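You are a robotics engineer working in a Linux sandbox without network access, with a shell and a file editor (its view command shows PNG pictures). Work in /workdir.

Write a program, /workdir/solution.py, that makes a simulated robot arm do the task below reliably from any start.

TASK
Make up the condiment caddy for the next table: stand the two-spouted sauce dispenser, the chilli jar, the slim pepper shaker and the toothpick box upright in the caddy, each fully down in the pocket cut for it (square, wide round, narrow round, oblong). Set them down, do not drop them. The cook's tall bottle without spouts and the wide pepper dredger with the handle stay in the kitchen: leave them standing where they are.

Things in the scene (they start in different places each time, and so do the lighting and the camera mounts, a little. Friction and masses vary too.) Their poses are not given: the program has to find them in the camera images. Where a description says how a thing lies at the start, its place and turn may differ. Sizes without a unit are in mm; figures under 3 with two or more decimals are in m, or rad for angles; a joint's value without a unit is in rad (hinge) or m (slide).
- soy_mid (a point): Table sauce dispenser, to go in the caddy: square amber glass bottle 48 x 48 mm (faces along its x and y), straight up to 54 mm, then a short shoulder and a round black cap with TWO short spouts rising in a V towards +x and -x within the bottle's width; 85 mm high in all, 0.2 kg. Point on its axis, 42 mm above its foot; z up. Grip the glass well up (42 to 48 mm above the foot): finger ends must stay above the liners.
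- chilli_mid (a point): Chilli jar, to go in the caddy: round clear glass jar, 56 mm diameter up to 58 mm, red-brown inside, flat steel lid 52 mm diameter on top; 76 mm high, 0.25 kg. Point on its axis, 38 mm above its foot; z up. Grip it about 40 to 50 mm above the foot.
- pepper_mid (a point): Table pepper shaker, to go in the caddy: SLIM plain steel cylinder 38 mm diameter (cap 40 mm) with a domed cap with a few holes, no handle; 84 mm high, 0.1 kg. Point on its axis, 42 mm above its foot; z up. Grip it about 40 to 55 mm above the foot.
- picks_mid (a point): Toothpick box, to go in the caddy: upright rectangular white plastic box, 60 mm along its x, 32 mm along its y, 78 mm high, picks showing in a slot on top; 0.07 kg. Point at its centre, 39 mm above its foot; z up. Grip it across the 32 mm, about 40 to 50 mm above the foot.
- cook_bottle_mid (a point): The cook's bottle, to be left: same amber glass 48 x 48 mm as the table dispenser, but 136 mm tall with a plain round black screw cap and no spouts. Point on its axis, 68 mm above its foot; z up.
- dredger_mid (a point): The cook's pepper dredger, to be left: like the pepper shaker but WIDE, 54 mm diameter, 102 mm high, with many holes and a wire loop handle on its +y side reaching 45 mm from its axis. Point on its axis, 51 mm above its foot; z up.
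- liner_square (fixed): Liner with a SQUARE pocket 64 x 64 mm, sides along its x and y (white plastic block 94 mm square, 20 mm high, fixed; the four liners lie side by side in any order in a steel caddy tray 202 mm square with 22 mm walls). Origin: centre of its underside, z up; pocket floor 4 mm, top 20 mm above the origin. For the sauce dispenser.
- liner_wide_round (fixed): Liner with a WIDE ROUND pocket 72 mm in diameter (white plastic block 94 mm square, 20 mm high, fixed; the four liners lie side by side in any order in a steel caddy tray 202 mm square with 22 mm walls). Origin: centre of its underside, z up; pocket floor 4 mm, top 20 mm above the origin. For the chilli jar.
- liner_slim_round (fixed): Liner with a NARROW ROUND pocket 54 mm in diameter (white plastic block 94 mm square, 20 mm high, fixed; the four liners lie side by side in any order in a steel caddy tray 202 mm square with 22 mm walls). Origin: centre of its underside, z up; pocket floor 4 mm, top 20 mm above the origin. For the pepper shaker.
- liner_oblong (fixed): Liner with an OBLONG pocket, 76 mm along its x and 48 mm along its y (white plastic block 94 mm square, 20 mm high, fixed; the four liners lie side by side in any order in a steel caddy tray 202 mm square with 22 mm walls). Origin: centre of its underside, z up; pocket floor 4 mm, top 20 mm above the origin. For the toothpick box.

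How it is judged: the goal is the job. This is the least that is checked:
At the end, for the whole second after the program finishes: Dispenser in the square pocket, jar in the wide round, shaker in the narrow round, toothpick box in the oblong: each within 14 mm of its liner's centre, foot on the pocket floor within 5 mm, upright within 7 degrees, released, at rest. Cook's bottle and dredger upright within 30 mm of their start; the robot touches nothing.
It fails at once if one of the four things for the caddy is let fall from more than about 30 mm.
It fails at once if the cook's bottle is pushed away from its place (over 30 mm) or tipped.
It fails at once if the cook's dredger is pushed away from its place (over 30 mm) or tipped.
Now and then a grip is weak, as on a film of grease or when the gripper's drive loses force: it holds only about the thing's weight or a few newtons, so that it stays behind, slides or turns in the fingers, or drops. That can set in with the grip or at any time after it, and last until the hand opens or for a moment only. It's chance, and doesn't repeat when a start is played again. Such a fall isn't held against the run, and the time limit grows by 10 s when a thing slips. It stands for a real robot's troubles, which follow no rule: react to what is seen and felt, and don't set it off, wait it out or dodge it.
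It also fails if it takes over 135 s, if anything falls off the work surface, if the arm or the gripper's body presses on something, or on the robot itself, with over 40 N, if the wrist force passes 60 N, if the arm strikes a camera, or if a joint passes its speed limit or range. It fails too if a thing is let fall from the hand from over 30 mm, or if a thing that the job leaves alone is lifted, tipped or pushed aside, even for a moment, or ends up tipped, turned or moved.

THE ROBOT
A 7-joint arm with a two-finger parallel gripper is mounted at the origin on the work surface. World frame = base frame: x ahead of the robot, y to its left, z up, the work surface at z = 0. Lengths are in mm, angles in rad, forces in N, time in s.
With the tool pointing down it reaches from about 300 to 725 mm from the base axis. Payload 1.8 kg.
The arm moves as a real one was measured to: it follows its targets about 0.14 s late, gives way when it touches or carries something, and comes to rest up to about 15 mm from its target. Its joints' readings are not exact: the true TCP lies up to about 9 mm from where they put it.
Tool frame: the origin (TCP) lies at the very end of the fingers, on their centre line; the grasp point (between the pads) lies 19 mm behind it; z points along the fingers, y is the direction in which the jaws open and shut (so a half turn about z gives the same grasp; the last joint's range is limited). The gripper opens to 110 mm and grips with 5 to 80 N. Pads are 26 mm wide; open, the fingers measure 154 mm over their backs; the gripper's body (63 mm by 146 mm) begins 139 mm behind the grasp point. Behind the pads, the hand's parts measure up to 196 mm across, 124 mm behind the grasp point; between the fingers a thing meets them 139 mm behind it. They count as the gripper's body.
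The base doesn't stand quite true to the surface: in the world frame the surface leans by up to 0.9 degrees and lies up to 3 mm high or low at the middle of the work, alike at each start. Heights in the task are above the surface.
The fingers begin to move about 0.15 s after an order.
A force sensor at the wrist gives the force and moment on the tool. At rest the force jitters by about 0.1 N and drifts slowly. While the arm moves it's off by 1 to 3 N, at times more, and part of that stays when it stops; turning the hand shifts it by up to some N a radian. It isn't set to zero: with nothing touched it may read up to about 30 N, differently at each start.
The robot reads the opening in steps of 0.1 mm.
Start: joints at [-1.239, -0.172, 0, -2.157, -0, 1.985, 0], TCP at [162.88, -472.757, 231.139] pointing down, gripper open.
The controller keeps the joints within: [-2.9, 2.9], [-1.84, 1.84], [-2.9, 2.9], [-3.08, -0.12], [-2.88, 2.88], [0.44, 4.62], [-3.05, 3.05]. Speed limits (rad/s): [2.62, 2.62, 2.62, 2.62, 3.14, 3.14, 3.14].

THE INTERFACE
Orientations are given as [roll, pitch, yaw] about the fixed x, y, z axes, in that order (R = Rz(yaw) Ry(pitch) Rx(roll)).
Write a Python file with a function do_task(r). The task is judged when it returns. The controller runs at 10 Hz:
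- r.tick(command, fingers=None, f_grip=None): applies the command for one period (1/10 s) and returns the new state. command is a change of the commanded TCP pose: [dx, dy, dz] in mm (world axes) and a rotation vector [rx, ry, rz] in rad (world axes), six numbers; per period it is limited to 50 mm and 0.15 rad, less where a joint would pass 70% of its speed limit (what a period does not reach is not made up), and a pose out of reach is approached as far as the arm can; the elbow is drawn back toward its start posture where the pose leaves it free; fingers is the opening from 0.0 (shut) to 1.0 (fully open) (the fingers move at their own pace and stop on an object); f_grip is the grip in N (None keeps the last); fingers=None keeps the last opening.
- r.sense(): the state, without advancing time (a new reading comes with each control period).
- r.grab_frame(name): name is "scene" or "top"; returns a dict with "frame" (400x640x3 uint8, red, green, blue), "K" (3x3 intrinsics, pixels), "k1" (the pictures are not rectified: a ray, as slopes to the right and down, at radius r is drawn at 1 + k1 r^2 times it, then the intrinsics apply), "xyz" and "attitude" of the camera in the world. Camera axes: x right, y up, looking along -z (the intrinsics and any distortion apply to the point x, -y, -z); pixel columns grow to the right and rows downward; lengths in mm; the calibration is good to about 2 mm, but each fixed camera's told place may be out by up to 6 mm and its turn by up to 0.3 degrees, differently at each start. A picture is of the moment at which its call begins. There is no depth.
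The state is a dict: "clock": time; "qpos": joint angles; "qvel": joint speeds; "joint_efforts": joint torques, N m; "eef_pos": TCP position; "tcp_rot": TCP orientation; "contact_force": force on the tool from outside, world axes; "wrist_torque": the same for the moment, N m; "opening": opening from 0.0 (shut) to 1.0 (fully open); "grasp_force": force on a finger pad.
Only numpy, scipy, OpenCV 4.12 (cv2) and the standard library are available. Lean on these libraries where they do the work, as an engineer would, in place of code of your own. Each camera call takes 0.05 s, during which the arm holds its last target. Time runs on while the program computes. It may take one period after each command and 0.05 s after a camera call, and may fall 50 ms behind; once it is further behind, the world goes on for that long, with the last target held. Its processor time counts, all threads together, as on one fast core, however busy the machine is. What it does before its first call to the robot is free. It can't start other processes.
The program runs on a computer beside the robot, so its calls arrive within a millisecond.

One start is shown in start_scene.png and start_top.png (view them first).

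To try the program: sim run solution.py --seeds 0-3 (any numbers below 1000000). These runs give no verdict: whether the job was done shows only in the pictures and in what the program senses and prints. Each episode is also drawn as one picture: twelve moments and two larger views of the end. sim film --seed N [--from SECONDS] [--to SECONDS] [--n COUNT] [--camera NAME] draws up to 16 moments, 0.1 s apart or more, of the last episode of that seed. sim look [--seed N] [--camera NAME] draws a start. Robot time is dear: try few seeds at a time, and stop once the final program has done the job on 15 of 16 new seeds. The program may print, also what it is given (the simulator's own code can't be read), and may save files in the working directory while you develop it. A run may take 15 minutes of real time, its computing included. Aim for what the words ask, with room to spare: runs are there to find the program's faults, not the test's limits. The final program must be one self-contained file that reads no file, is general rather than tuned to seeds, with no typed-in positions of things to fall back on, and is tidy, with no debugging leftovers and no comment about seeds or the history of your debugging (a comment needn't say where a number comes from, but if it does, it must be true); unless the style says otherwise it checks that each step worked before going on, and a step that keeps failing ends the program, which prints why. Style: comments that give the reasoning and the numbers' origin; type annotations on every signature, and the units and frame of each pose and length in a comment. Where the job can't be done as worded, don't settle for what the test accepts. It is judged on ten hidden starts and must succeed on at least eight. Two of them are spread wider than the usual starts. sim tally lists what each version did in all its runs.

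View /workdir/start_scene.png

View /workdir/start_top.png

```bash
cd /workdir; ls -la; sim --help; sim run --help; sim look --help; sim film --help; nproc; python3 -V
```

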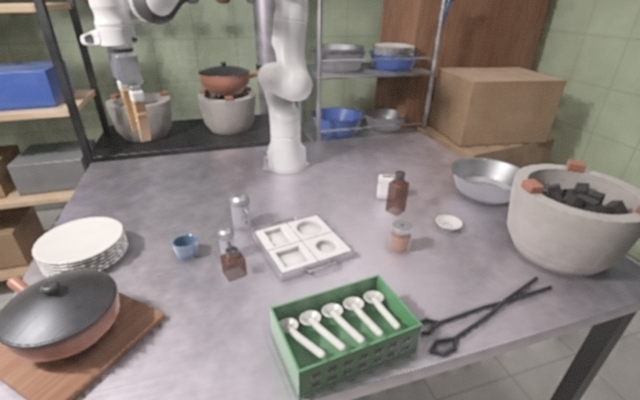

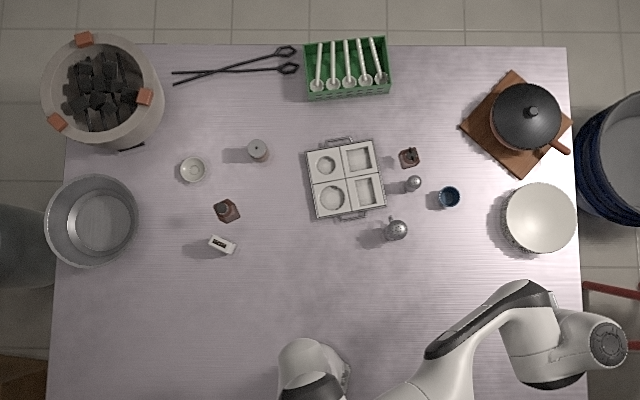

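```text
total 676
drwxr-xr-x  3 agent agent   4096 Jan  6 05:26 .
drwxr-xr-x 23 root  root    4096 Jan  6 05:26 ..
drwxr-xr-x  2 agent agent   4096 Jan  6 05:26 pics
-rw-r--r--  1 agent agent 326733 Jan  1  1970 start_scene.png
-rw-r--r--  1 agent agent 349199 Jan  1  1970 start_top.png
usage: sim [-h] {run,look,film,tally} ...

positional arguments:
  {run,look,film,tally}

options:
  -h, --help            show this help message and exit
usage: sim run [-h] [--seeds SEEDS] [--film] program

positional arguments:
  program

options:
  -h, --help     show this help message and exit
  --seeds SEEDS
  --film
usage: sim look [-h] [--seed SEED] [--camera CAMERA]

options:
  -h, --help       show this help message and exit
  --seed SEED
  --camera CAMERA
usage: sim film [-h] [--seed SEED] [--from START] [--to STOP] [--n N]
                [--camera CAMERA]

options:
  -h, --help       show this help message and exit
  --seed SEED
  --from START
  --to STOP
  --n N
  --camera CAMERA
4
Python 3.13.15
```

```bash
cd /workdir; mkdir -p data; cat > cap.py <<'E'
import numpy as np, pickle, time, os
def do_task(r):
    s=r.sense(); print(s)
    fr={n:[r.grab_frame(n) for _ in range(3)] for n in ("top","scene")}
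    for n in fr: print(n,{k:v for k,v in fr[n][0].items() if k!='frame'})
    i=len(os.listdir('data'))
    pickle.dump((s,fr),open(f'data/cap{i}.pkl','wb'))
E
time sim run cap.py --seeds 0-1; sim look --seed 2; sim look --seed 2 --camera top; ls -R pics data; python3 -c "import cv2,scipy,numpy;print(cv2.__version__,scipy.__version__,numpy.__version__)"; pip list 2>/dev/null
```

```text
seed 0: ran (1.6 s)
  peaks (forces smoothed over 0.04 s; joint_speed as a share of its limit): {'wrist_N': 0.05, 'joint_speed': 0.0}
  printed:
    {'clock': 0.0, 'qpos': array([-1.23900452e+00, -1.72474504e-01,  2.65506892e-05, -2.15725329e+00,
           -3.82714351e-07,  1.98513237e+00,  8.28961381e-06]), 'qvel': array([-0.00369172, -0.00161484, -0.00289311, -0.00041707,  0.00186326,
            0.00571244,  0.00091534]), 'joint_efforts': array([-1.43250562e-01, -2.69405622e+01, -3.12249677e-01,  2.50903227e+01,
            7.15554901e-01,  2.63373996e+00, -2.13551783e-02]), 'eef_pos': array([ 162.85305769, -472.6459787 ,  231.26500337]), 'tcp_rot': array([ 3.14158775e+00, -3.53586566e-04, -1.23898650e+00]), 'contact_force': array([ 2.40748389,  4.57538373, -7.66046312]), 'wrist_torque': array([ 0.14786533, -0.01072008,  0.03870612]), 'grasp_force': 0.0, 'opening': 1.0004343891402716}
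    top {'K': array([[519.13013584,   0.        , 322.90096799],
           [  0.        , 519.13013584, 196.60887679],
           [  0.        ,   0.        ,   1.        ]]), 'k1': -0.009263561908301918, 'xyz': array([ 247.01883884,  -12.46320041, 1502.5344599 ]), 'attitude': array([ 1.62107045e-01,  9.22271269e-04, -1.55983278e+00])}
    scene {'K': array([[360.03614294,   0.        , 320.06499639],
           [  0.        , 360.03614294, 206.08064859],
           [  0.        ,   0.        ,   1.        ]]), 'k1': -0.02504357045830246, 'xyz': array([1280.88475896, -302.41625296,  587.05913329]), 'attitude': array([ 1.022574  , -0.01005585,  1.23216262])}
seed 1: ran (1.6 s)
  peaks (forces smoothed over 0.04 s; joint_speed as a share of its limit): {'wrist_N': 0.05, 'joint_speed': 0.0}
  printed:
    {'clock': 0.0, 'qpos': array([-1.23899915e+00, -1.72469580e-01,  1.90581615e-05, -2.15725864e+00,
            1.13497094e-06,  1.98514658e+00, -2.32966522e-06]), 'qvel': array([-0.00315297, -0.00024661,  0.00413594,  0.00277015,  0.00232573,
            0.00291591,  0.00197085]), 'joint_efforts': array([-1.42669643e-01, -2.69362396e+01, -3.10171651e-01,  2.50954683e+01,
            7.19405408e-01,  2.63540014e+00, -2.14228584e-02]), 'eef_pos': array([ 162.8533434 , -472.6481687 ,  231.26126542]), 'tcp_rot': array([ 3.14159042e+00, -3.57525783e-04, -1.23897850e+00]), 'contact_force': array([ 0.66703927, -4.39877974, -1.9763505 ]), 'wrist_torque': array([ 0.01195675, -0.00804633,  0.00999266]), 'grasp_force': 0.0, 'opening': 1.0004343891402716}
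    top {'K': array([[519.13013584,   0.        , 322.90096799],
           [  0.        , 519.13013584, 196.60887679],
           [  0.        ,   0.        ,   1.        ]]), 'k1': -0.009263561908301918, 'xyz': array([ 246.46406274,    8.24572268, 1484.45702417]), 'attitude': array([ 0.16625442, -0.01879612, -1.55671494])}
    scene {'K': array([[360.03614294,   0.        , 320.06499639],
           [  0.        , 360.03614294, 206.08064859],
           [  0.        ,   0.        ,   1.        ]]), 'k1': -0.02504357045830246, 'xyz': array([1265.0336161 , -281.66894967,  587.45992612]), 'attitude': array([0.98770691, 0.01296068, 1.22796771])}
2 run
picture: /workdir/pics/look_1.png
picture: /workdir/pics/look_2.png
data:
cap0.pkl
cap1.pkl

pics:
look_1.png
look_2.png
4.12.0 1.16.1 2.3.5

real	0m2.741s
user	0m0.025s
sys	0m0.000s
```

```bash
cd /workdir; for s in 3 4 5 6 7 8 9 10; do sim look --seed $s --camera top; sim look --seed $s --camera scene; done; python3 -c "
import cv2,glob
for f in sorted(glob.glob('pics/*')): print(f,cv2.imread(f).shape)"; sim tally
```

View /workdir/pics/look_1.png

View /workdir/pics/look_2.png

```text
picture: /workdir/pics/look_3.png
picture: /workdir/pics/look_4.png
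picture: /workdir/pics/look_5.png
picture: /workdir/pics/look_6.png
picture: /workdir/pics/look_7.png
picture: /workdir/pics/look_8.png
picture: /workdir/pics/look_9.png
picture: /workdir/pics/look_10.png
picture: /workdir/pics/look_11.png
picture: /workdir/pics/look_12.png
picture: /workdir/pics/look_13.png
picture: /workdir/pics/look_14.png
picture: /workdir/pics/look_15.png
picture: /workdir/pics/look_16.png
picture: /workdir/pics/look_17.png
picture: /workdir/pics/look_18.png
pics/look_1.png (400, 640, 3)
pics/look_10.png (400, 640, 3)
pics/look_11.png (400, 640, 3)
pics/look_12.png (400, 640, 3)
pics/look_13.png (400, 640, 3)
pics/look_14.png (400, 640, 3)
pics/look_15.png (400, 640, 3)
pics/look_16.png (400, 640, 3)
pics/look_17.png (400, 640, 3)
pics/look_18.png (400, 640, 3)
pics/look_2.png (400, 640, 3)
pics/look_3.png (400, 640, 3)
pics/look_4.png (400, 640, 3)
pics/look_5.png (400, 640, 3)
pics/look_6.png (400, 640, 3)
pics/look_7.png (400, 640, 3)
pics/look_8.png (400, 640, 3)
pics/look_9.png (400, 640, 3)
version 1, cap.py: 2 runs, on seeds 0-1; peak wrist force 0 N, highest fall 0 mm, largest shift of a thing to be left alone 0 mm
The program as it stands hasn't run.
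```

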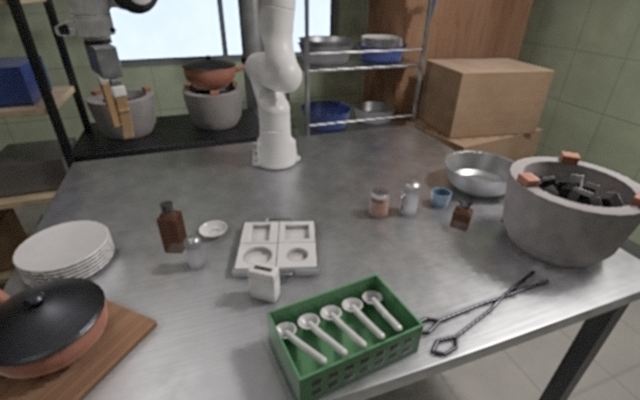

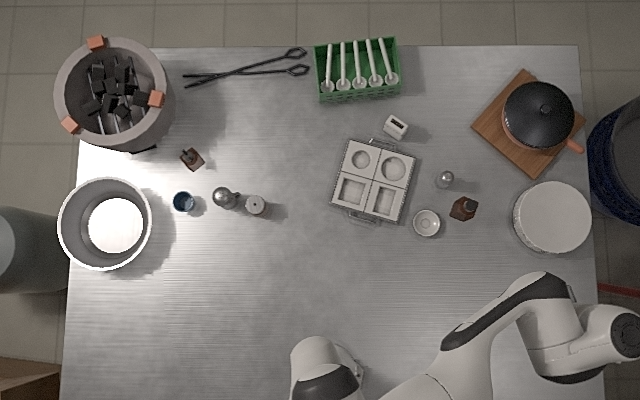

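```bash
cd /workdir; python3 -c "
import cv2,numpy as np
T=[cv2.imread(f'pics/look_{i}.png') for i in range(3,19,2)]
S=[cv2.imread(f'pics/look_{i}.png') for i in range(4,19,2)]
def m(L,y0,y1,x0,x1,f):
    L=[cv2.resize(a[y0:y1,x0:x1],None,fx=f,fy=f,interpolation=cv2.INTER_CUBIC) for a in L]
    return np.vstack([np.hstack(L[i:i+2]) for i in range(0,len(L),2)])
cv2.imwrite('t.png',m(T,70,300,110,530,2));cv2.imwrite('s.png',m(S,140,360,90,530,2))
"
```

View /workdir/t.png

View /workdir/s.png

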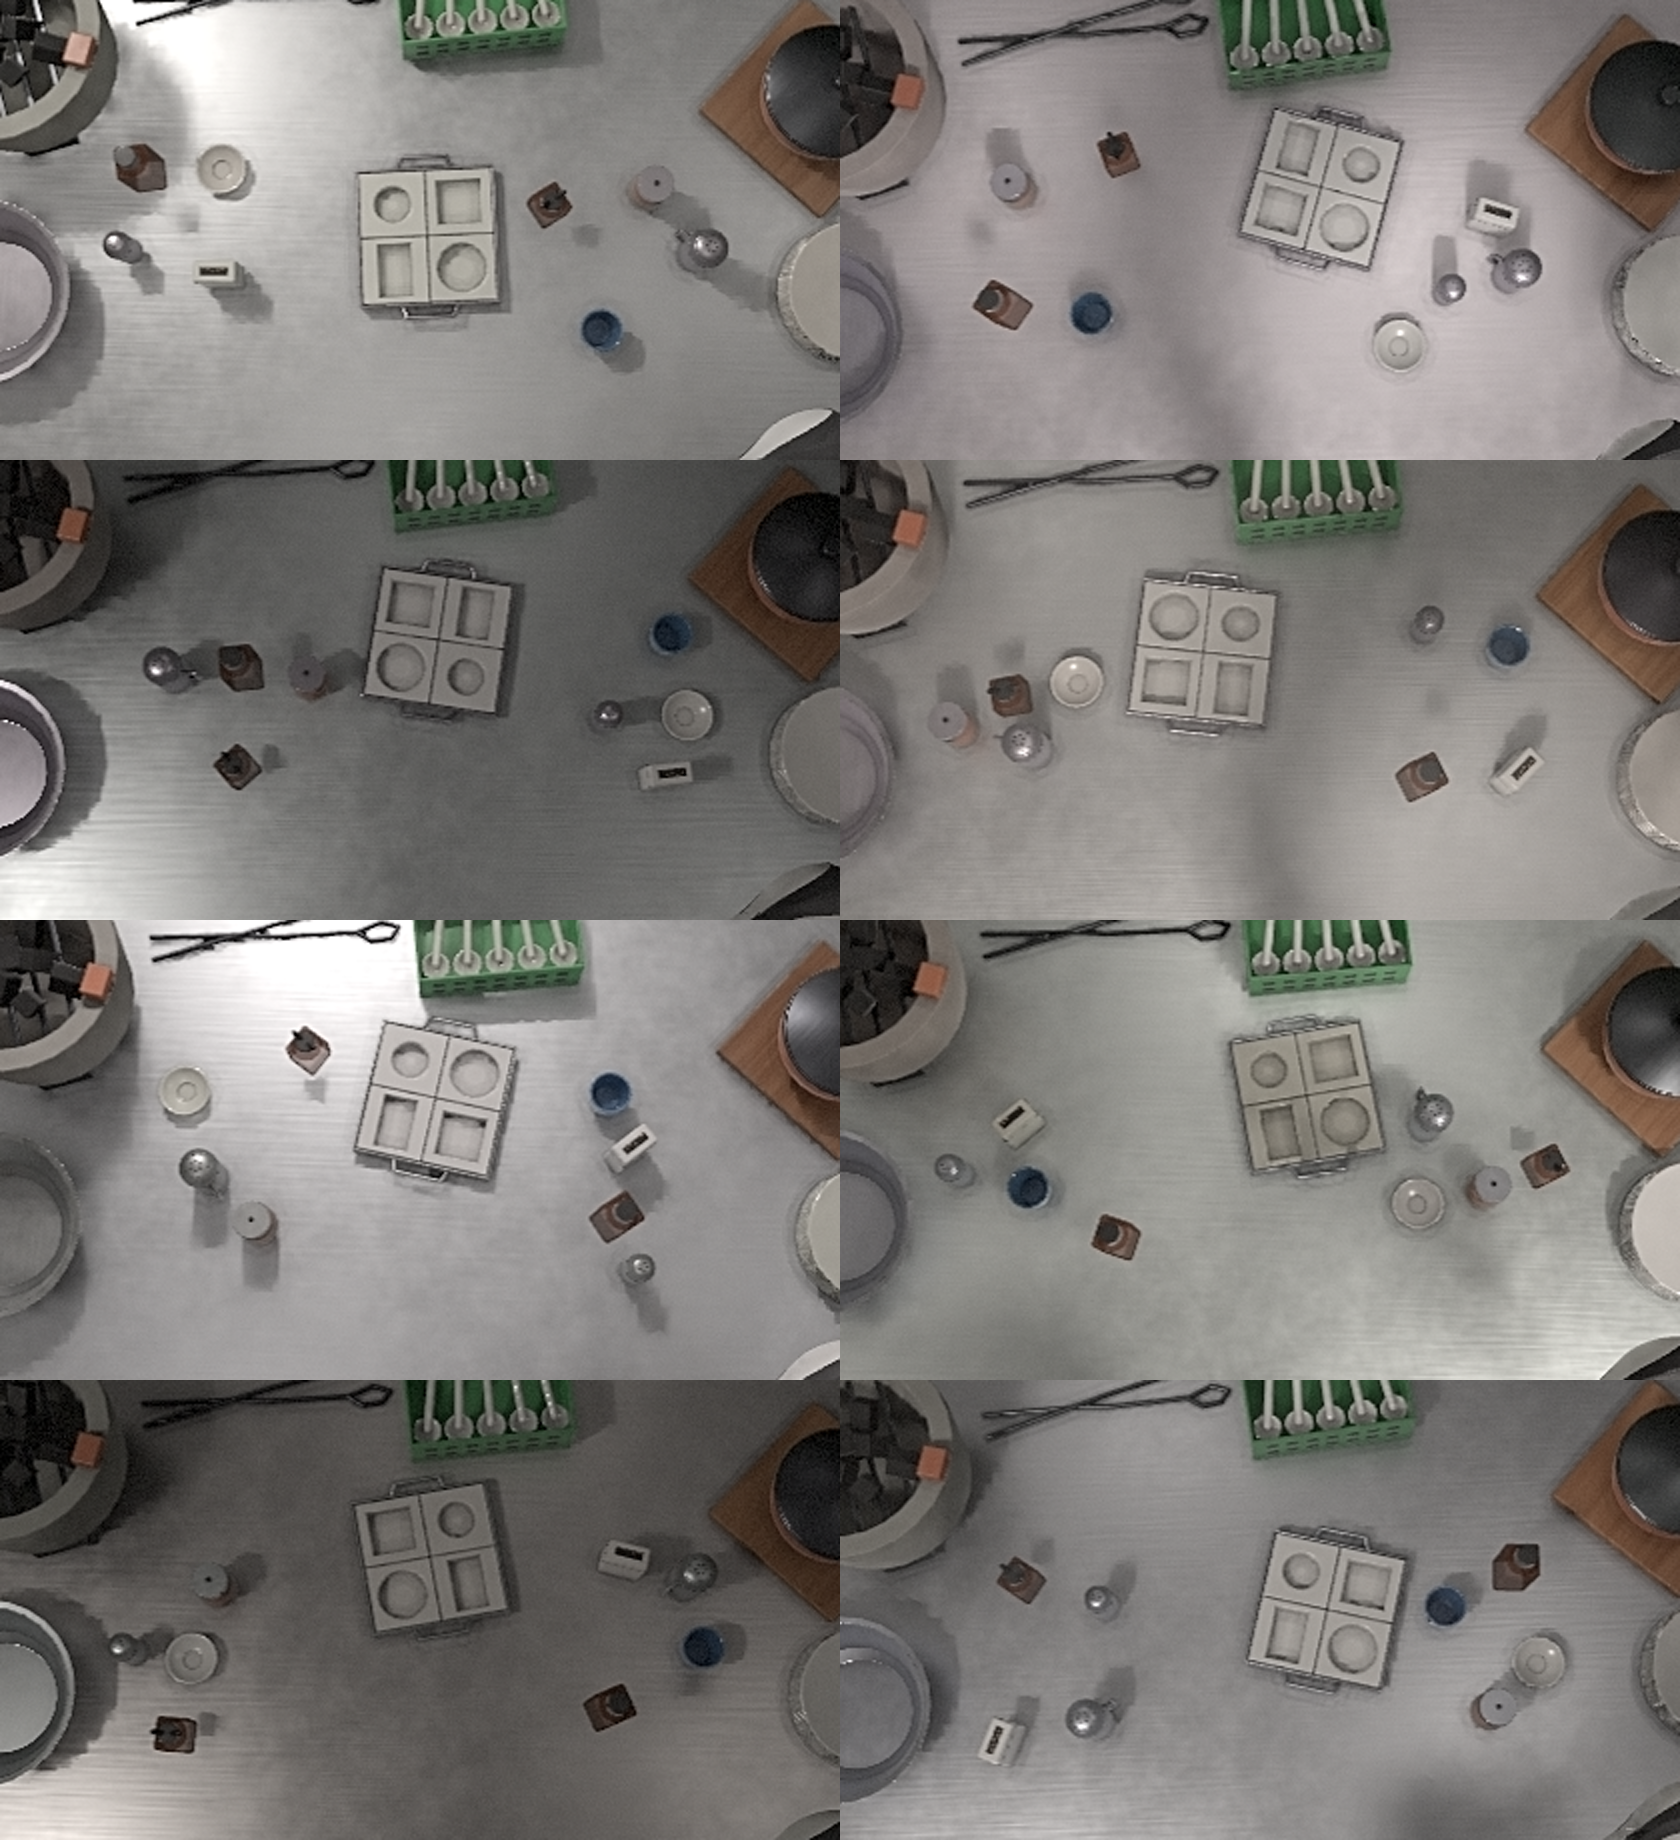

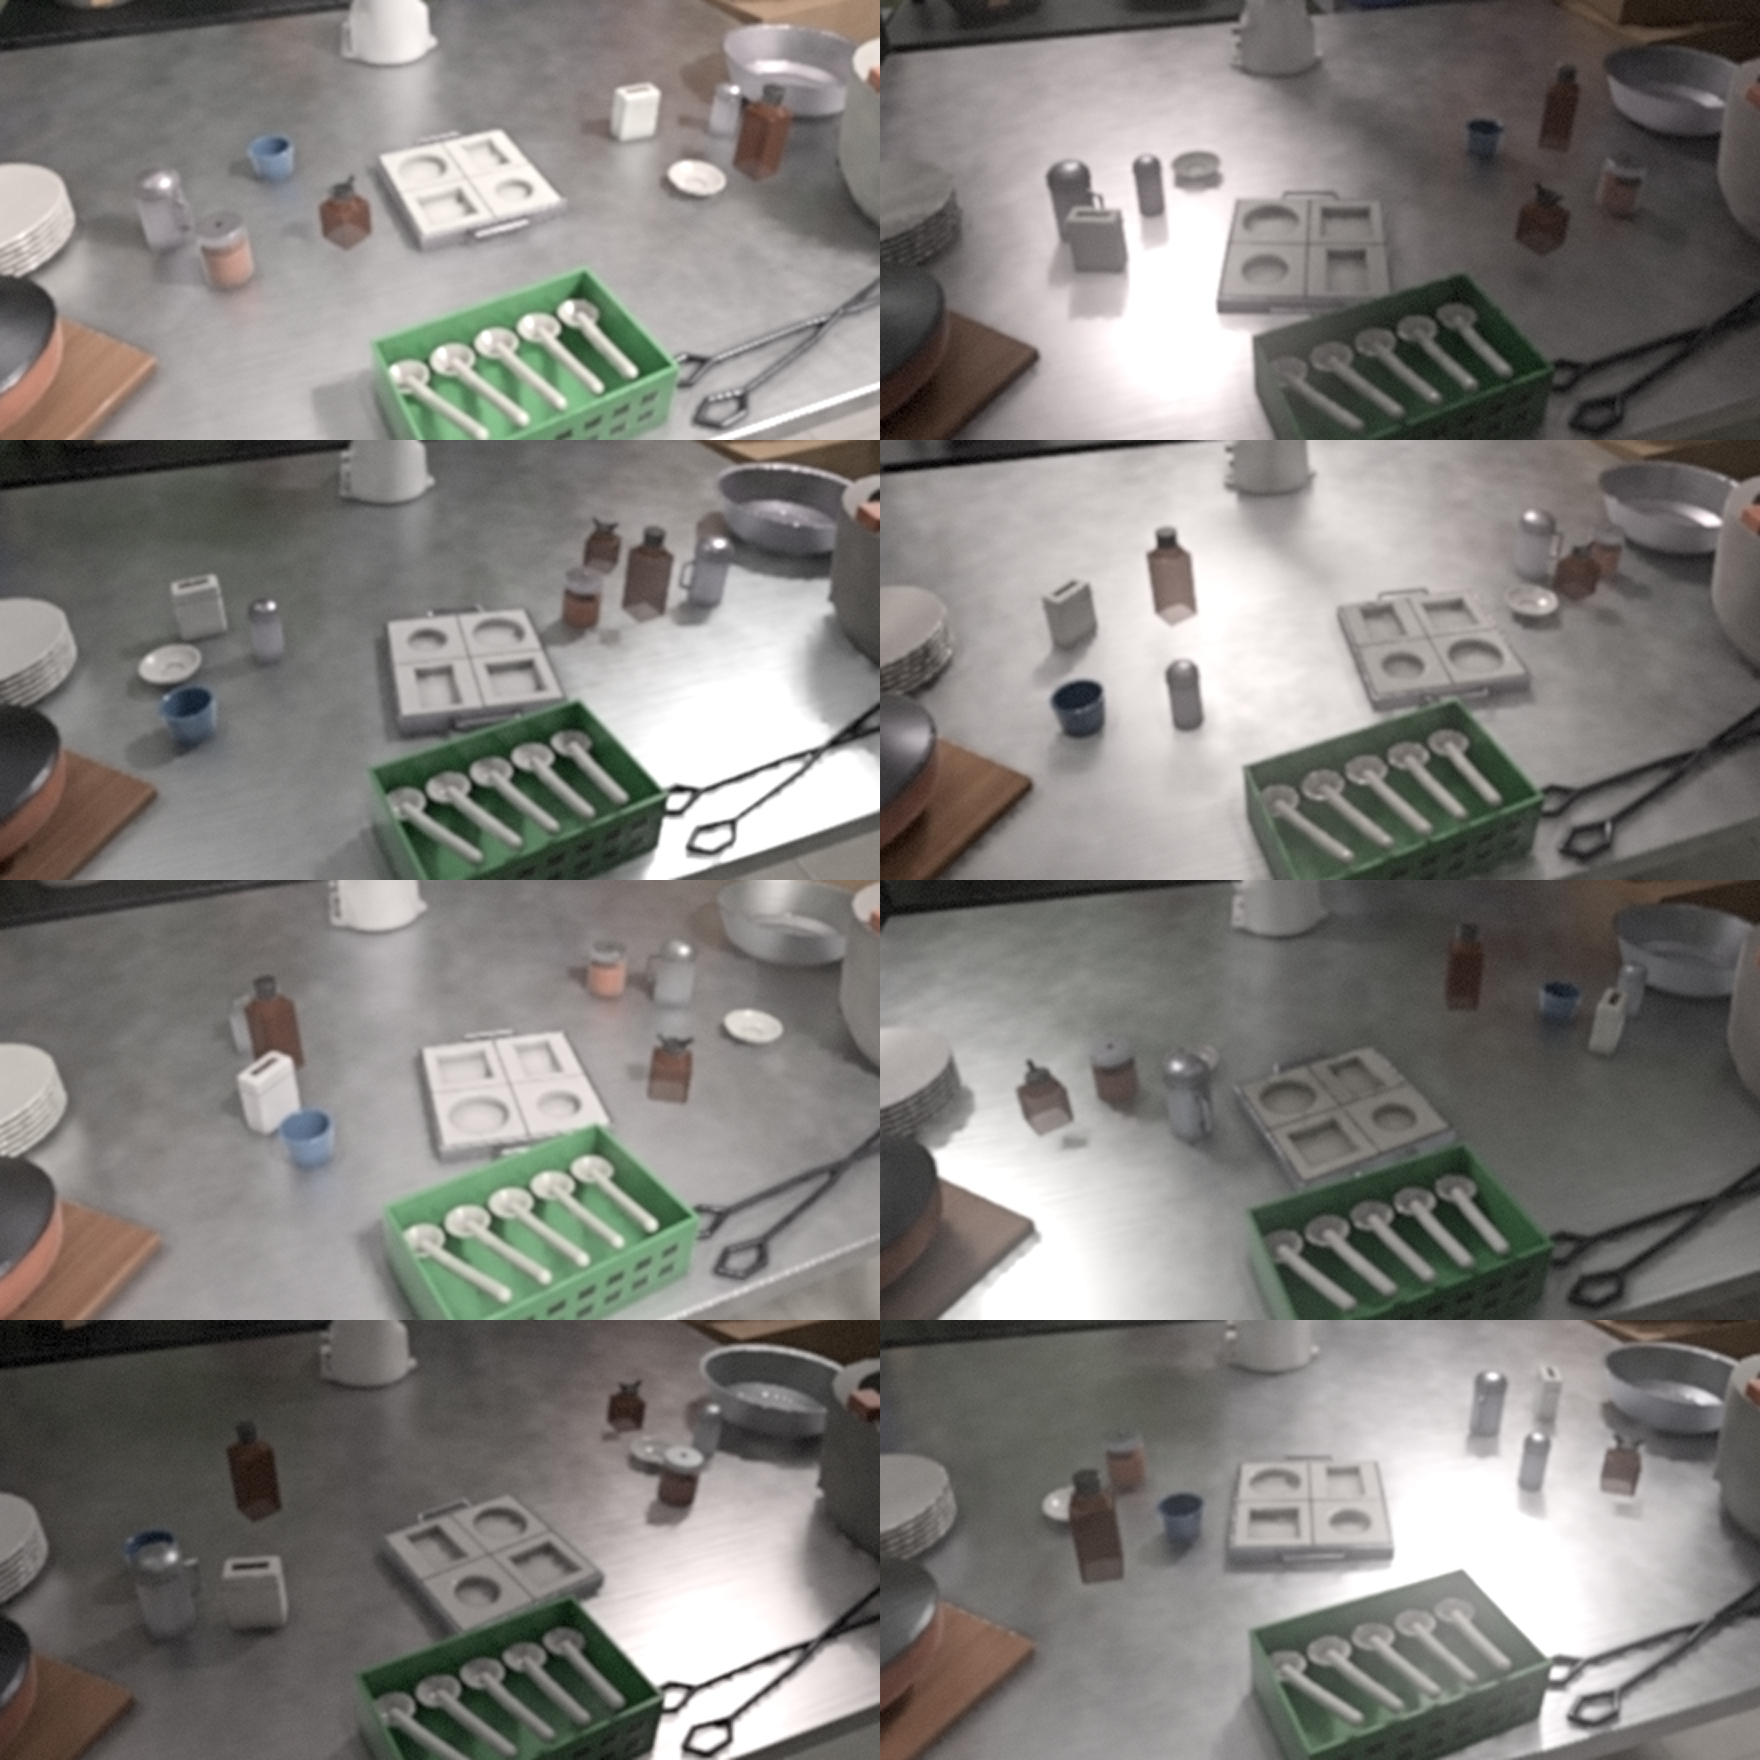

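```bash
cd /workdir; cat > cap.py <<'E'
import numpy as np, pickle, os
def do_task(r):
    s=r.sense()
    fr={n:[r.grab_frame(n) for _ in range(3)] for n in ("top","scene")}
    i=len([f for f in os.listdir('data') if f.startswith('cap')])
    pickle.dump((s,fr),open(f'data/cap{i}.pkl','wb'))
E
sim run cap.py --seeds 2-11 | grep -c ran
cat > com.py <<'E'
import numpy as np,cv2,pickle
from scipy.spatial.transform import Rotation as Rot
def proj(f,P):
    R=Rot.from_euler('xyz',f['attitude']).as_matrix()
    q=(np.asarray(P,float)-f['xyz'])@R
    u=q[...,0]/-q[...,2]; v=q[...,1]/q[...,2]
    d=1+f['k1']*(u*u+v*v);K=f['K']
    return np.stack([K[0,0]*u*d+K[0,2],K[1,1]*v*d+K[1,2]],-1)
def rect(f,img,z,res=1.,xr=(250,800),yr=(-480,480)):
    X,Y=np.meshgrid(np.arange(xr[1],xr[0],-res),np.arange(yr[1],yr[0],-res),indexing='ij')
    p=proj(f,np.stack([X,Y,X*0+z],-1)).astype(np.float32)
    return cv2.remap(img,p[...,0],p[...,1],cv2.INTER_CUBIC)
def load(i):
    s,fr=pickle.load(open(f'data/cap{i}.pkl','rb'))
    return {n:dict(fr[n][0],frame=np.mean([a['frame'] for a in fr[n]],0).astype(np.float32)) for n in fr}
E
python3 -c "
from com import *
s,fr=pickle.load(open('data/cap5.pkl','rb'))
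for n in fr: print(np.std(fr[n][0]['frame'].astype(float)-fr[n][1]['frame']), [a['xyz'] for a in fr[n]])
L=[]
for i in (0,1,5):
    f=load(i)['top']; a=rect(f,f['frame'],70,.55,(330,740),(-450,450)); L.append(np.clip(a*130/np.median(a),0,255))
cv2.imwrite('t.png',np.vstack(L)[...,::-1])
for i in range(12):
    f=load(i);print(*[np.round(f[n][k],3) for n in f for k in ('xyz','attitude')])
"
```

View /workdir/t.png

```text
10
3.942114004885317 [array([ 250.15452673,  -12.75890888, 1515.90631647]), array([ 250.15452673,  -12.75890888, 1515.90631647]), array([ 250.15452673,  -12.75890888, 1515.90631647])]
2.8731601484696725 [array([1293.07399573, -281.22211529,  583.73369242]), array([1293.07399573, -281.22211529,  583.73369242]), array([1293.07399573, -281.22211529,  583.73369242])]
[ 246.464    8.246 1484.457] [ 0.166 -0.019 -1.557] [1265.034 -281.669  587.46 ] [0.988 0.013 1.228]
[ 247.019  -12.463 1502.534] [ 1.62e-01  1.00e-03 -1.56e+00] [1280.885 -302.416  587.059] [ 1.023 -0.01   1.232]
[ 244.277  -20.415 1485.641] [ 0.162  0.026 -1.568] [1253.432 -276.168  581.503] [ 1.024 -0.019  1.23 ]
[ 273.026  -23.99  1518.681] [ 0.13   0.004 -1.556] [1270.436 -276.38   582.264] [1.03 0.   1.25]
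[ 263.041  -20.973 1508.268] [ 0.162  0.006 -1.598] [1293.962 -285.72   576.646] [ 1.067 -0.019  1.266]
[ 250.155  -12.759 1515.906] [ 0.155 -0.003 -1.578] [1293.074 -281.222  583.734] [ 1.037e+00 -1.000e-03  1.250e+00]
[ 242.123   -7.799 1482.595] [ 0.178 -0.011 -1.553] [1282.917 -274.465  592.081] [ 1.018 -0.017  1.266]
[ 231.287  -12.565 1492.822] [ 0.178  0.01  -1.541] [1256.164 -295.92   562.152] [1.023 0.021 1.206]
[ 246.273    1.693 1518.799] [ 0.16  -0.009 -1.55 ] [1280.313 -263.384  581.109] [ 1.019 -0.006  1.279]
[ 261.123  -17.582 1501.39 ] [ 0.165  0.013 -1.554] [1252.083 -282.369  590.253] [ 1.027 -0.018  1.218]
[ 242.714  -19.495 1505.207] [ 0.165  0.032 -1.6  ] [1291.777 -289.098  564.648] [ 1.037 -0.031  1.257]
[ 257.654  -11.223 1518.698] [ 0.137  0.015 -1.573] [1262.738 -287.487  594.904] [0.999 0.006 1.209]
[ WARN:0@0.468] global loadsave.cpp:1063 imwrite_ Unsupported depth image for selected encoder is fallbacked to CV_8U.
```

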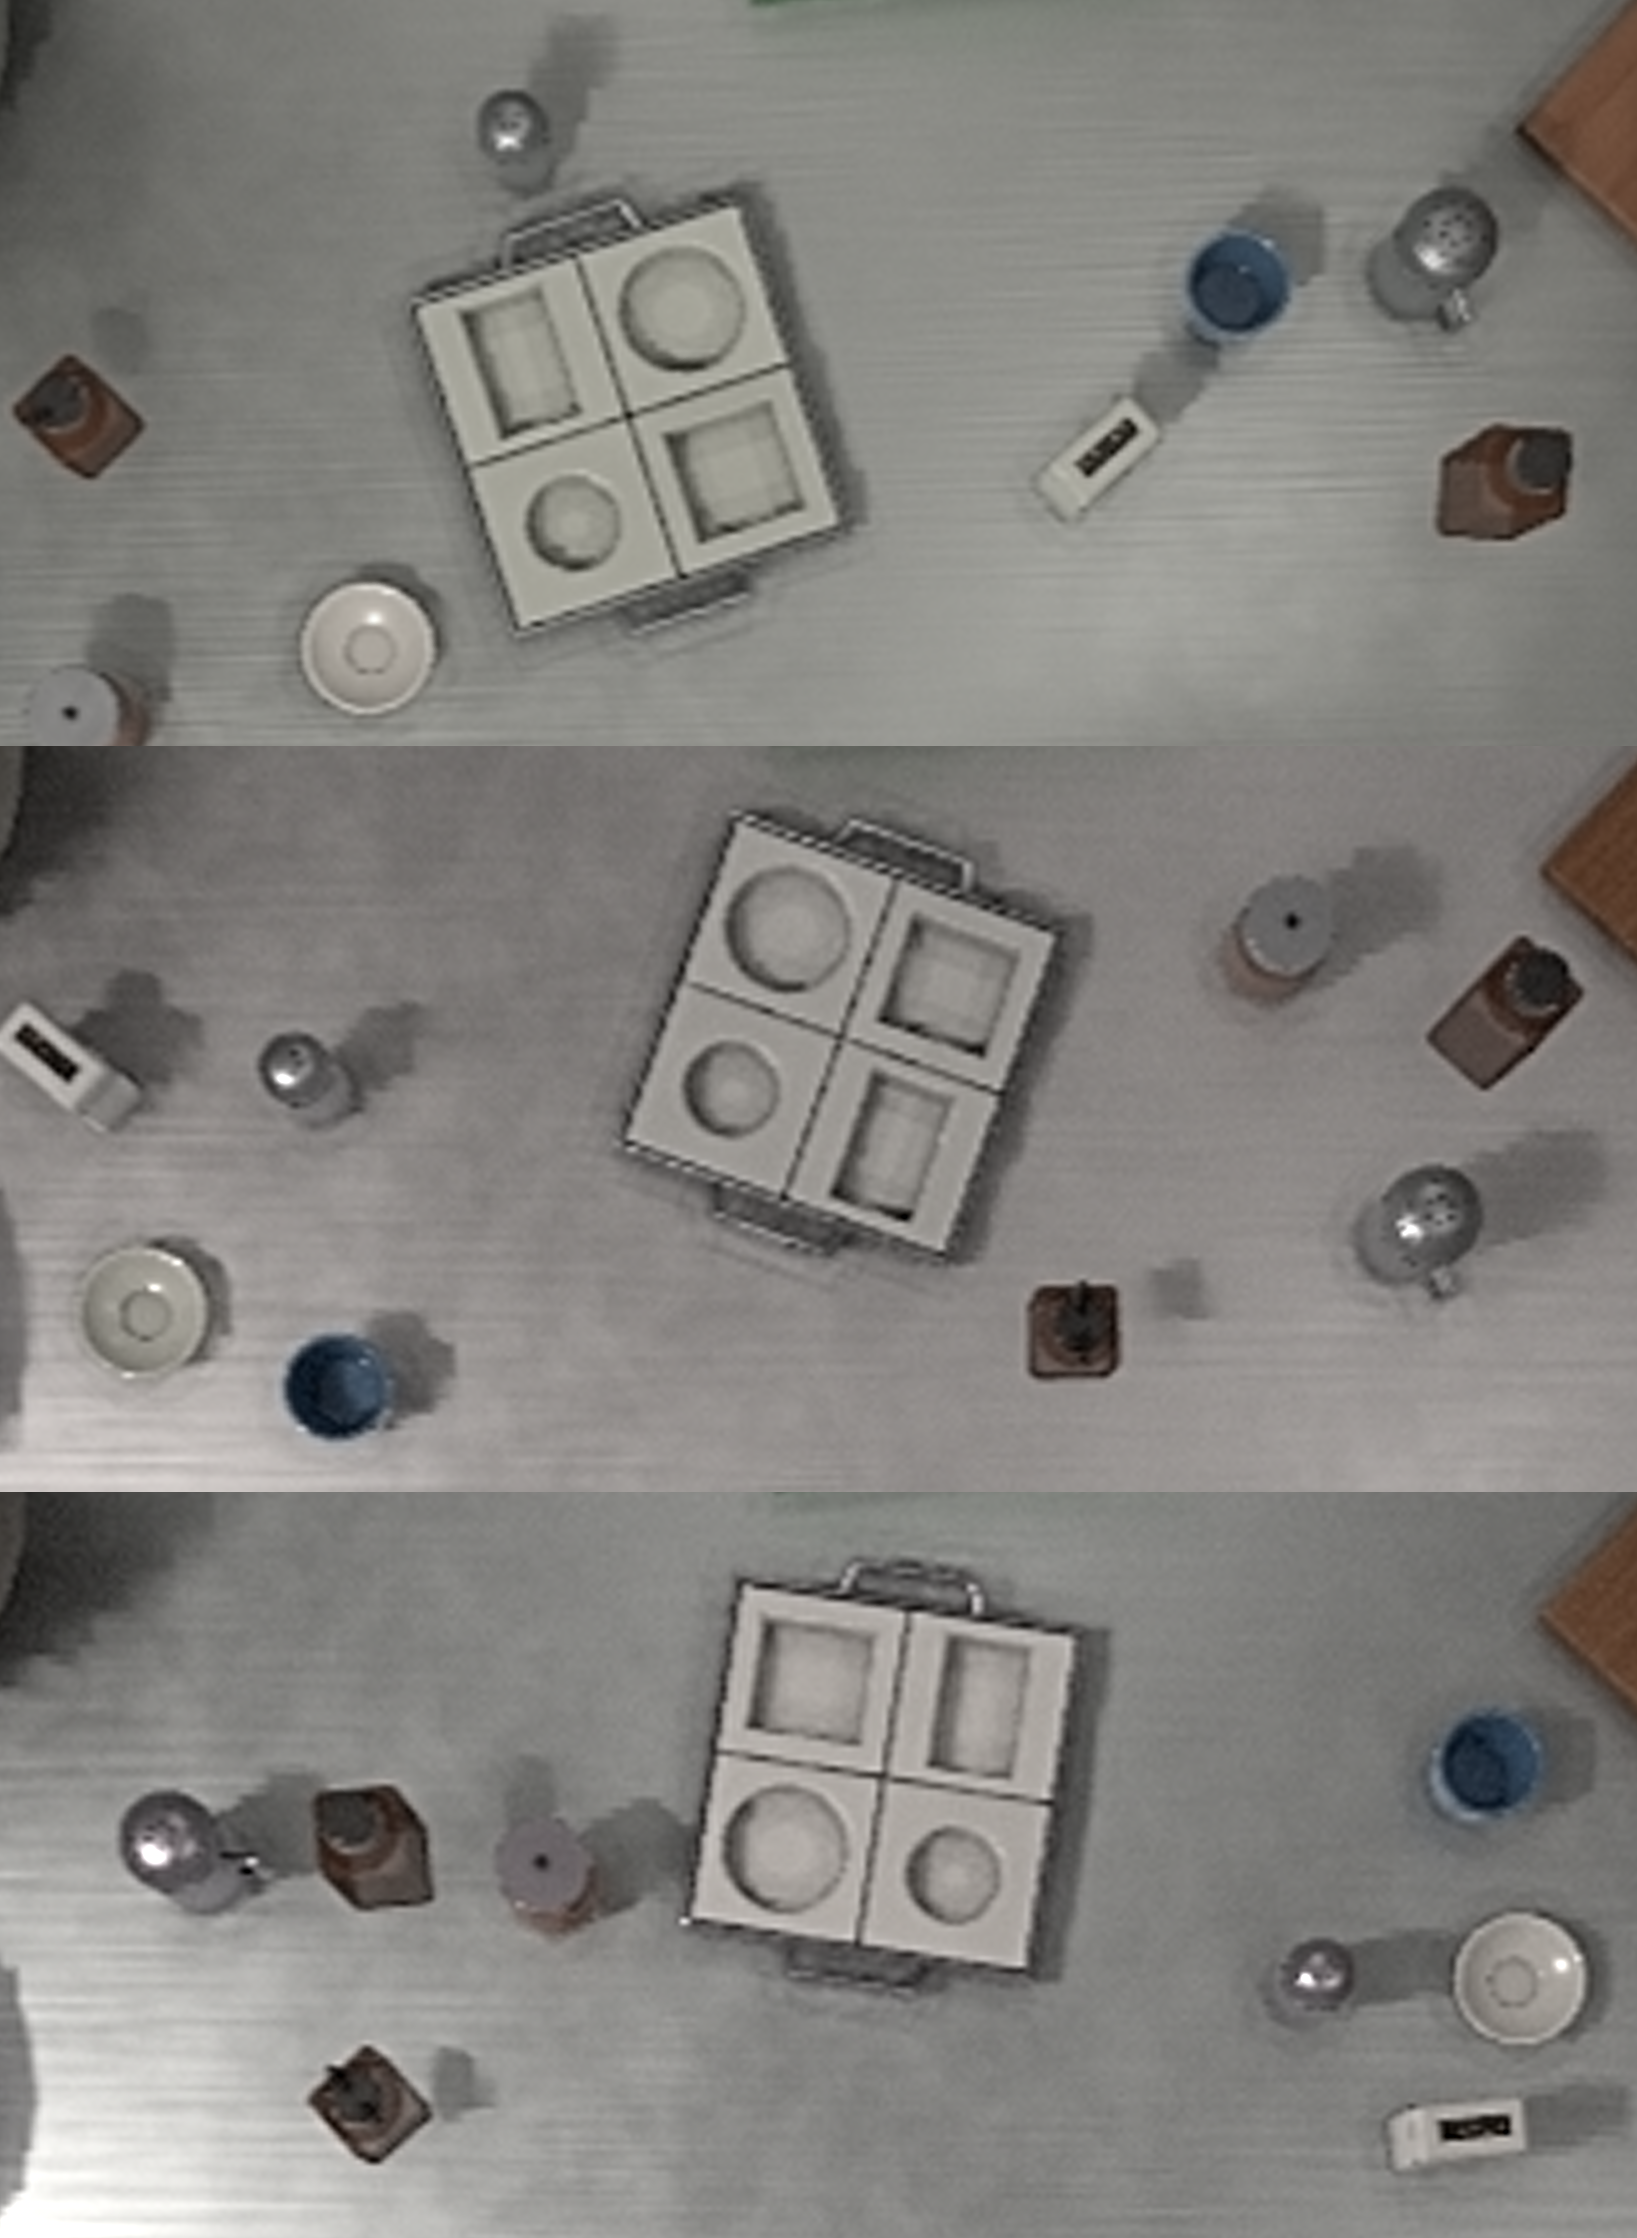

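```bash
cd /workdir; cat > exp1.py <<'E'
import numpy as np, pickle
from scipy.spatial.transform import Rotation as Rot
def do_task(r):
    s=r.sense(); log=[]; shots=[]
    C={'p':s['eef_pos'].copy(),'R':Rot.from_euler('xyz',s['tcp_rot']),'s':s}
    def tick(p,R,f=None):
        s=r.tick(np.r_[p-C['p'],(R*C['R'].inv()).as_rotvec()],f,30)
        C.update(p=p.copy(),R=R,s=s); log.append((p.copy(),R.as_quat(),s)); return s
    def move(p,R,f=None,v=300,hold=8):
        p=np.array(p,float);p0,R0=C['p'],C['R'];w=(R*R0.inv()).as_rotvec()
        n=int(max(4,15*np.linalg.norm(p-p0)/v,15*np.linalg.norm(w)/1.1))
        for i in range(1,n+1):
            t=i/n;t=t*t*(3-2*t); tick(p0+(p-p0)*t,Rot.from_rotvec(w*t)*R0,f)
        for i in range(hold): s=tick(p,R,f)
        s=C['s'];print(round(s['clock'],1),p,np.round(s['eef_pos']-p,1),np.round((Rot.from_euler('xyz',s['tcp_rot'])*R.inv()).as_rotvec(),3),np.round(s['contact_force'],1),np.round(s['qpos'],2))
    def shot(): shots.append((r.sense(),{n:r.grab_frame(n) for n in('top','scene')}))
    def D(yaw,tilt=0): return Rot.from_euler('y',-tilt)*Rot.from_euler('xyz',[np.pi,0,yaw])
    def touch():
        f0=np.mean([tick(C['p'],C['R'])['contact_force'] for _ in range(3)],0)
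        for i in range(40):
            s=tick(C['p']-[0,0,1.5],C['R'])
            if s['contact_force'][2]-f0[2]>10:break
        print('touch',np.round(s['eef_pos'],1),C['p'],np.round(s['contact_force']-f0,1))
    shot()
    move([400,-300,200],D(-.3));shot()
    move([550,0,180],D(-.3));shot()
    move([550,0,180],D(-.3),0.0);shot()
    move([550,0,180],D(1.2),1.0);shot()
    move([560,0,200],D(0,.7),1.0);shot()
    move([450,300,200],D(0),0.0);shot()
    for xy in ([660,180],[350,50],[330,-300]):
        move([*xy,200],D(0),0.,hold=0);move([*xy,25],D(0),0.);shot();touch();shot();move([*xy,200],D(0),hold=0)
    pickle.dump((log,shots),open('data/exp1.pkl','wb'))
E
sim run exp1.py --seeds 0; ls pics
```

```text
seed 0: ran (37.0 s)
  peaks (forces smoothed over 0.04 s; joint_speed as a share of its limit): {'wrist_N': 12.37, 'joint_speed': 0.44}
  printed:
    2.3 [ 400. -300.  200.] [-6.6  3.3 -1.7] [-0.005  0.008 -0.012] [ 1.2  4.7 -7.7] [-0.83 -0.17  0.18 -2.24  0.02  2.07 -0.35]
    4.8 [550.   0. 180.] [-4.5  2.3 -2.5] [ 0.014 -0.001  0.007] [ 1.4  4.4 -7.9] [-0.3   0.    0.3  -2.1   0.01  2.1   0.28]
    6.1 [550.   0. 180.] [-4.6  2.1 -2.6] [ 0.013 -0.001  0.007] [ 1.3  4.5 -7.6] [-0.2   0.    0.2  -2.1   0.01  2.1   0.28]
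    9.0 [550.   0. 180.] [-4.6  3.1 -2.6] [ 0.011 -0.001 -0.018] [ 1.2  2.8 -7.7] [-0.09  0.    0.09 -2.1   0.01  2.1  -1.19]
    11.7 [560.   0. 200.] [ 5.9  2.2 -7.8] [0.001 0.017 0.01 ] [ 1.3  3.9 -8.4] [-0.07 -0.33  0.16 -2.79  0.4   3.15 -0.31]
    14.1 [450. 300. 200.] [-1.9 -0.2 -3.4] [0.016 0.001 0.01 ] [ 0.9  4.3 -7.3] [ 0.08 -0.04  0.49 -2.1   0.04  2.07  0.55]
    15.4 [660. 180. 200.] [-15.8   4.3  -4.1] [ 0.009 -0.005 -0.016] [ 2.3  3.1 -6.8] [ 0.13  0.37  0.18 -1.55 -0.06  1.93  0.33]
    17.0 [660. 180.  25.] [-0.1  0.  -7.9] [ 0.001  0.008 -0.013] [ 1.2  4.  -7.7] [ 0.19  0.61  0.09 -1.64 -0.06  2.24  0.32]
    touch [661.  177.1   4.3] [660. 180. -14.] [-2.3 -0.6 10.4]
    21.1 [660. 180. 200.] [  2.7  -3.5 -11.6] [-0.01  -0.011 -0.012] [ 2.1  4.2 -5.4] [ 0.24  0.43  0.03 -1.49 -0.03  1.92  0.29]
    22.7 [350.  50. 200.] [15.2  8.7 -1.5] [ 0.001  0.018 -0.011] [ 0.1  4.2 -6.9] [ 0.2  -0.54 -0.04 -2.58 -0.02  2.02  0.19]
    24.3 [350.  50.  25.] [-4.   3.9 -4.1] [-0.001  0.009 -0.009] [ 1.4  4.  -7.9] [ 0.19 -0.26 -0.04 -2.87 -0.02  2.6   0.18]
    touch [3.505e+02 5.290e+01 2.000e-01] [350.   50.  -12.5] [-4.  -0.6 10.9]
    28.3 [350.  50. 200.] [  3.3   2.6 -15. ] [ 0.001  0.001 -0.008] [ 0.2  4.8 -5.4] [ 0.18 -0.59 -0.03 -2.65 -0.02  2.06  0.17]
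    30.0 [ 330. -300.  200.] [-4.5 13.8 -1.4] [-0.003 -0.004 -0.006] [ 1.1  3.5 -8.9] [-0.24 -0.4  -0.44 -2.42 -0.19  2.06 -0.56]
    31.6 [ 330. -300.   25.] [-3.   2.5 -5.8] [-0.004  0.019 -0.004] [ 1.3  4.  -7.7] [-0.42  0.   -0.31 -2.58 -0.03  2.57 -0.7 ]
    touch [ 330.4 -299.1    0. ] [ 330. -300.  -14.] [-2.7  1.8 10.1]
    35.7 [ 330. -300.  200.] [  7.3   3.7 -13.9] [ 0.011 -0.014 -0.001] [ 0.7  4.  -6.3] [-0.65 -0.29 -0.08 -2.4  -0.01  2.11 -0.72]
seed 0 drawn, picture: /workdir/pics/film_13_0.png
1 run
film_13_0.png
look_1.png
look_10.png
look_11.png
look_12.png
look_13.png
look_14.png
look_15.png
look_16.png
look_17.png
look_18.png
look_2.png
look_3.png
look_4.png
look_5.png
look_6.png
look_7.png
look_8.png
look_9.png
```

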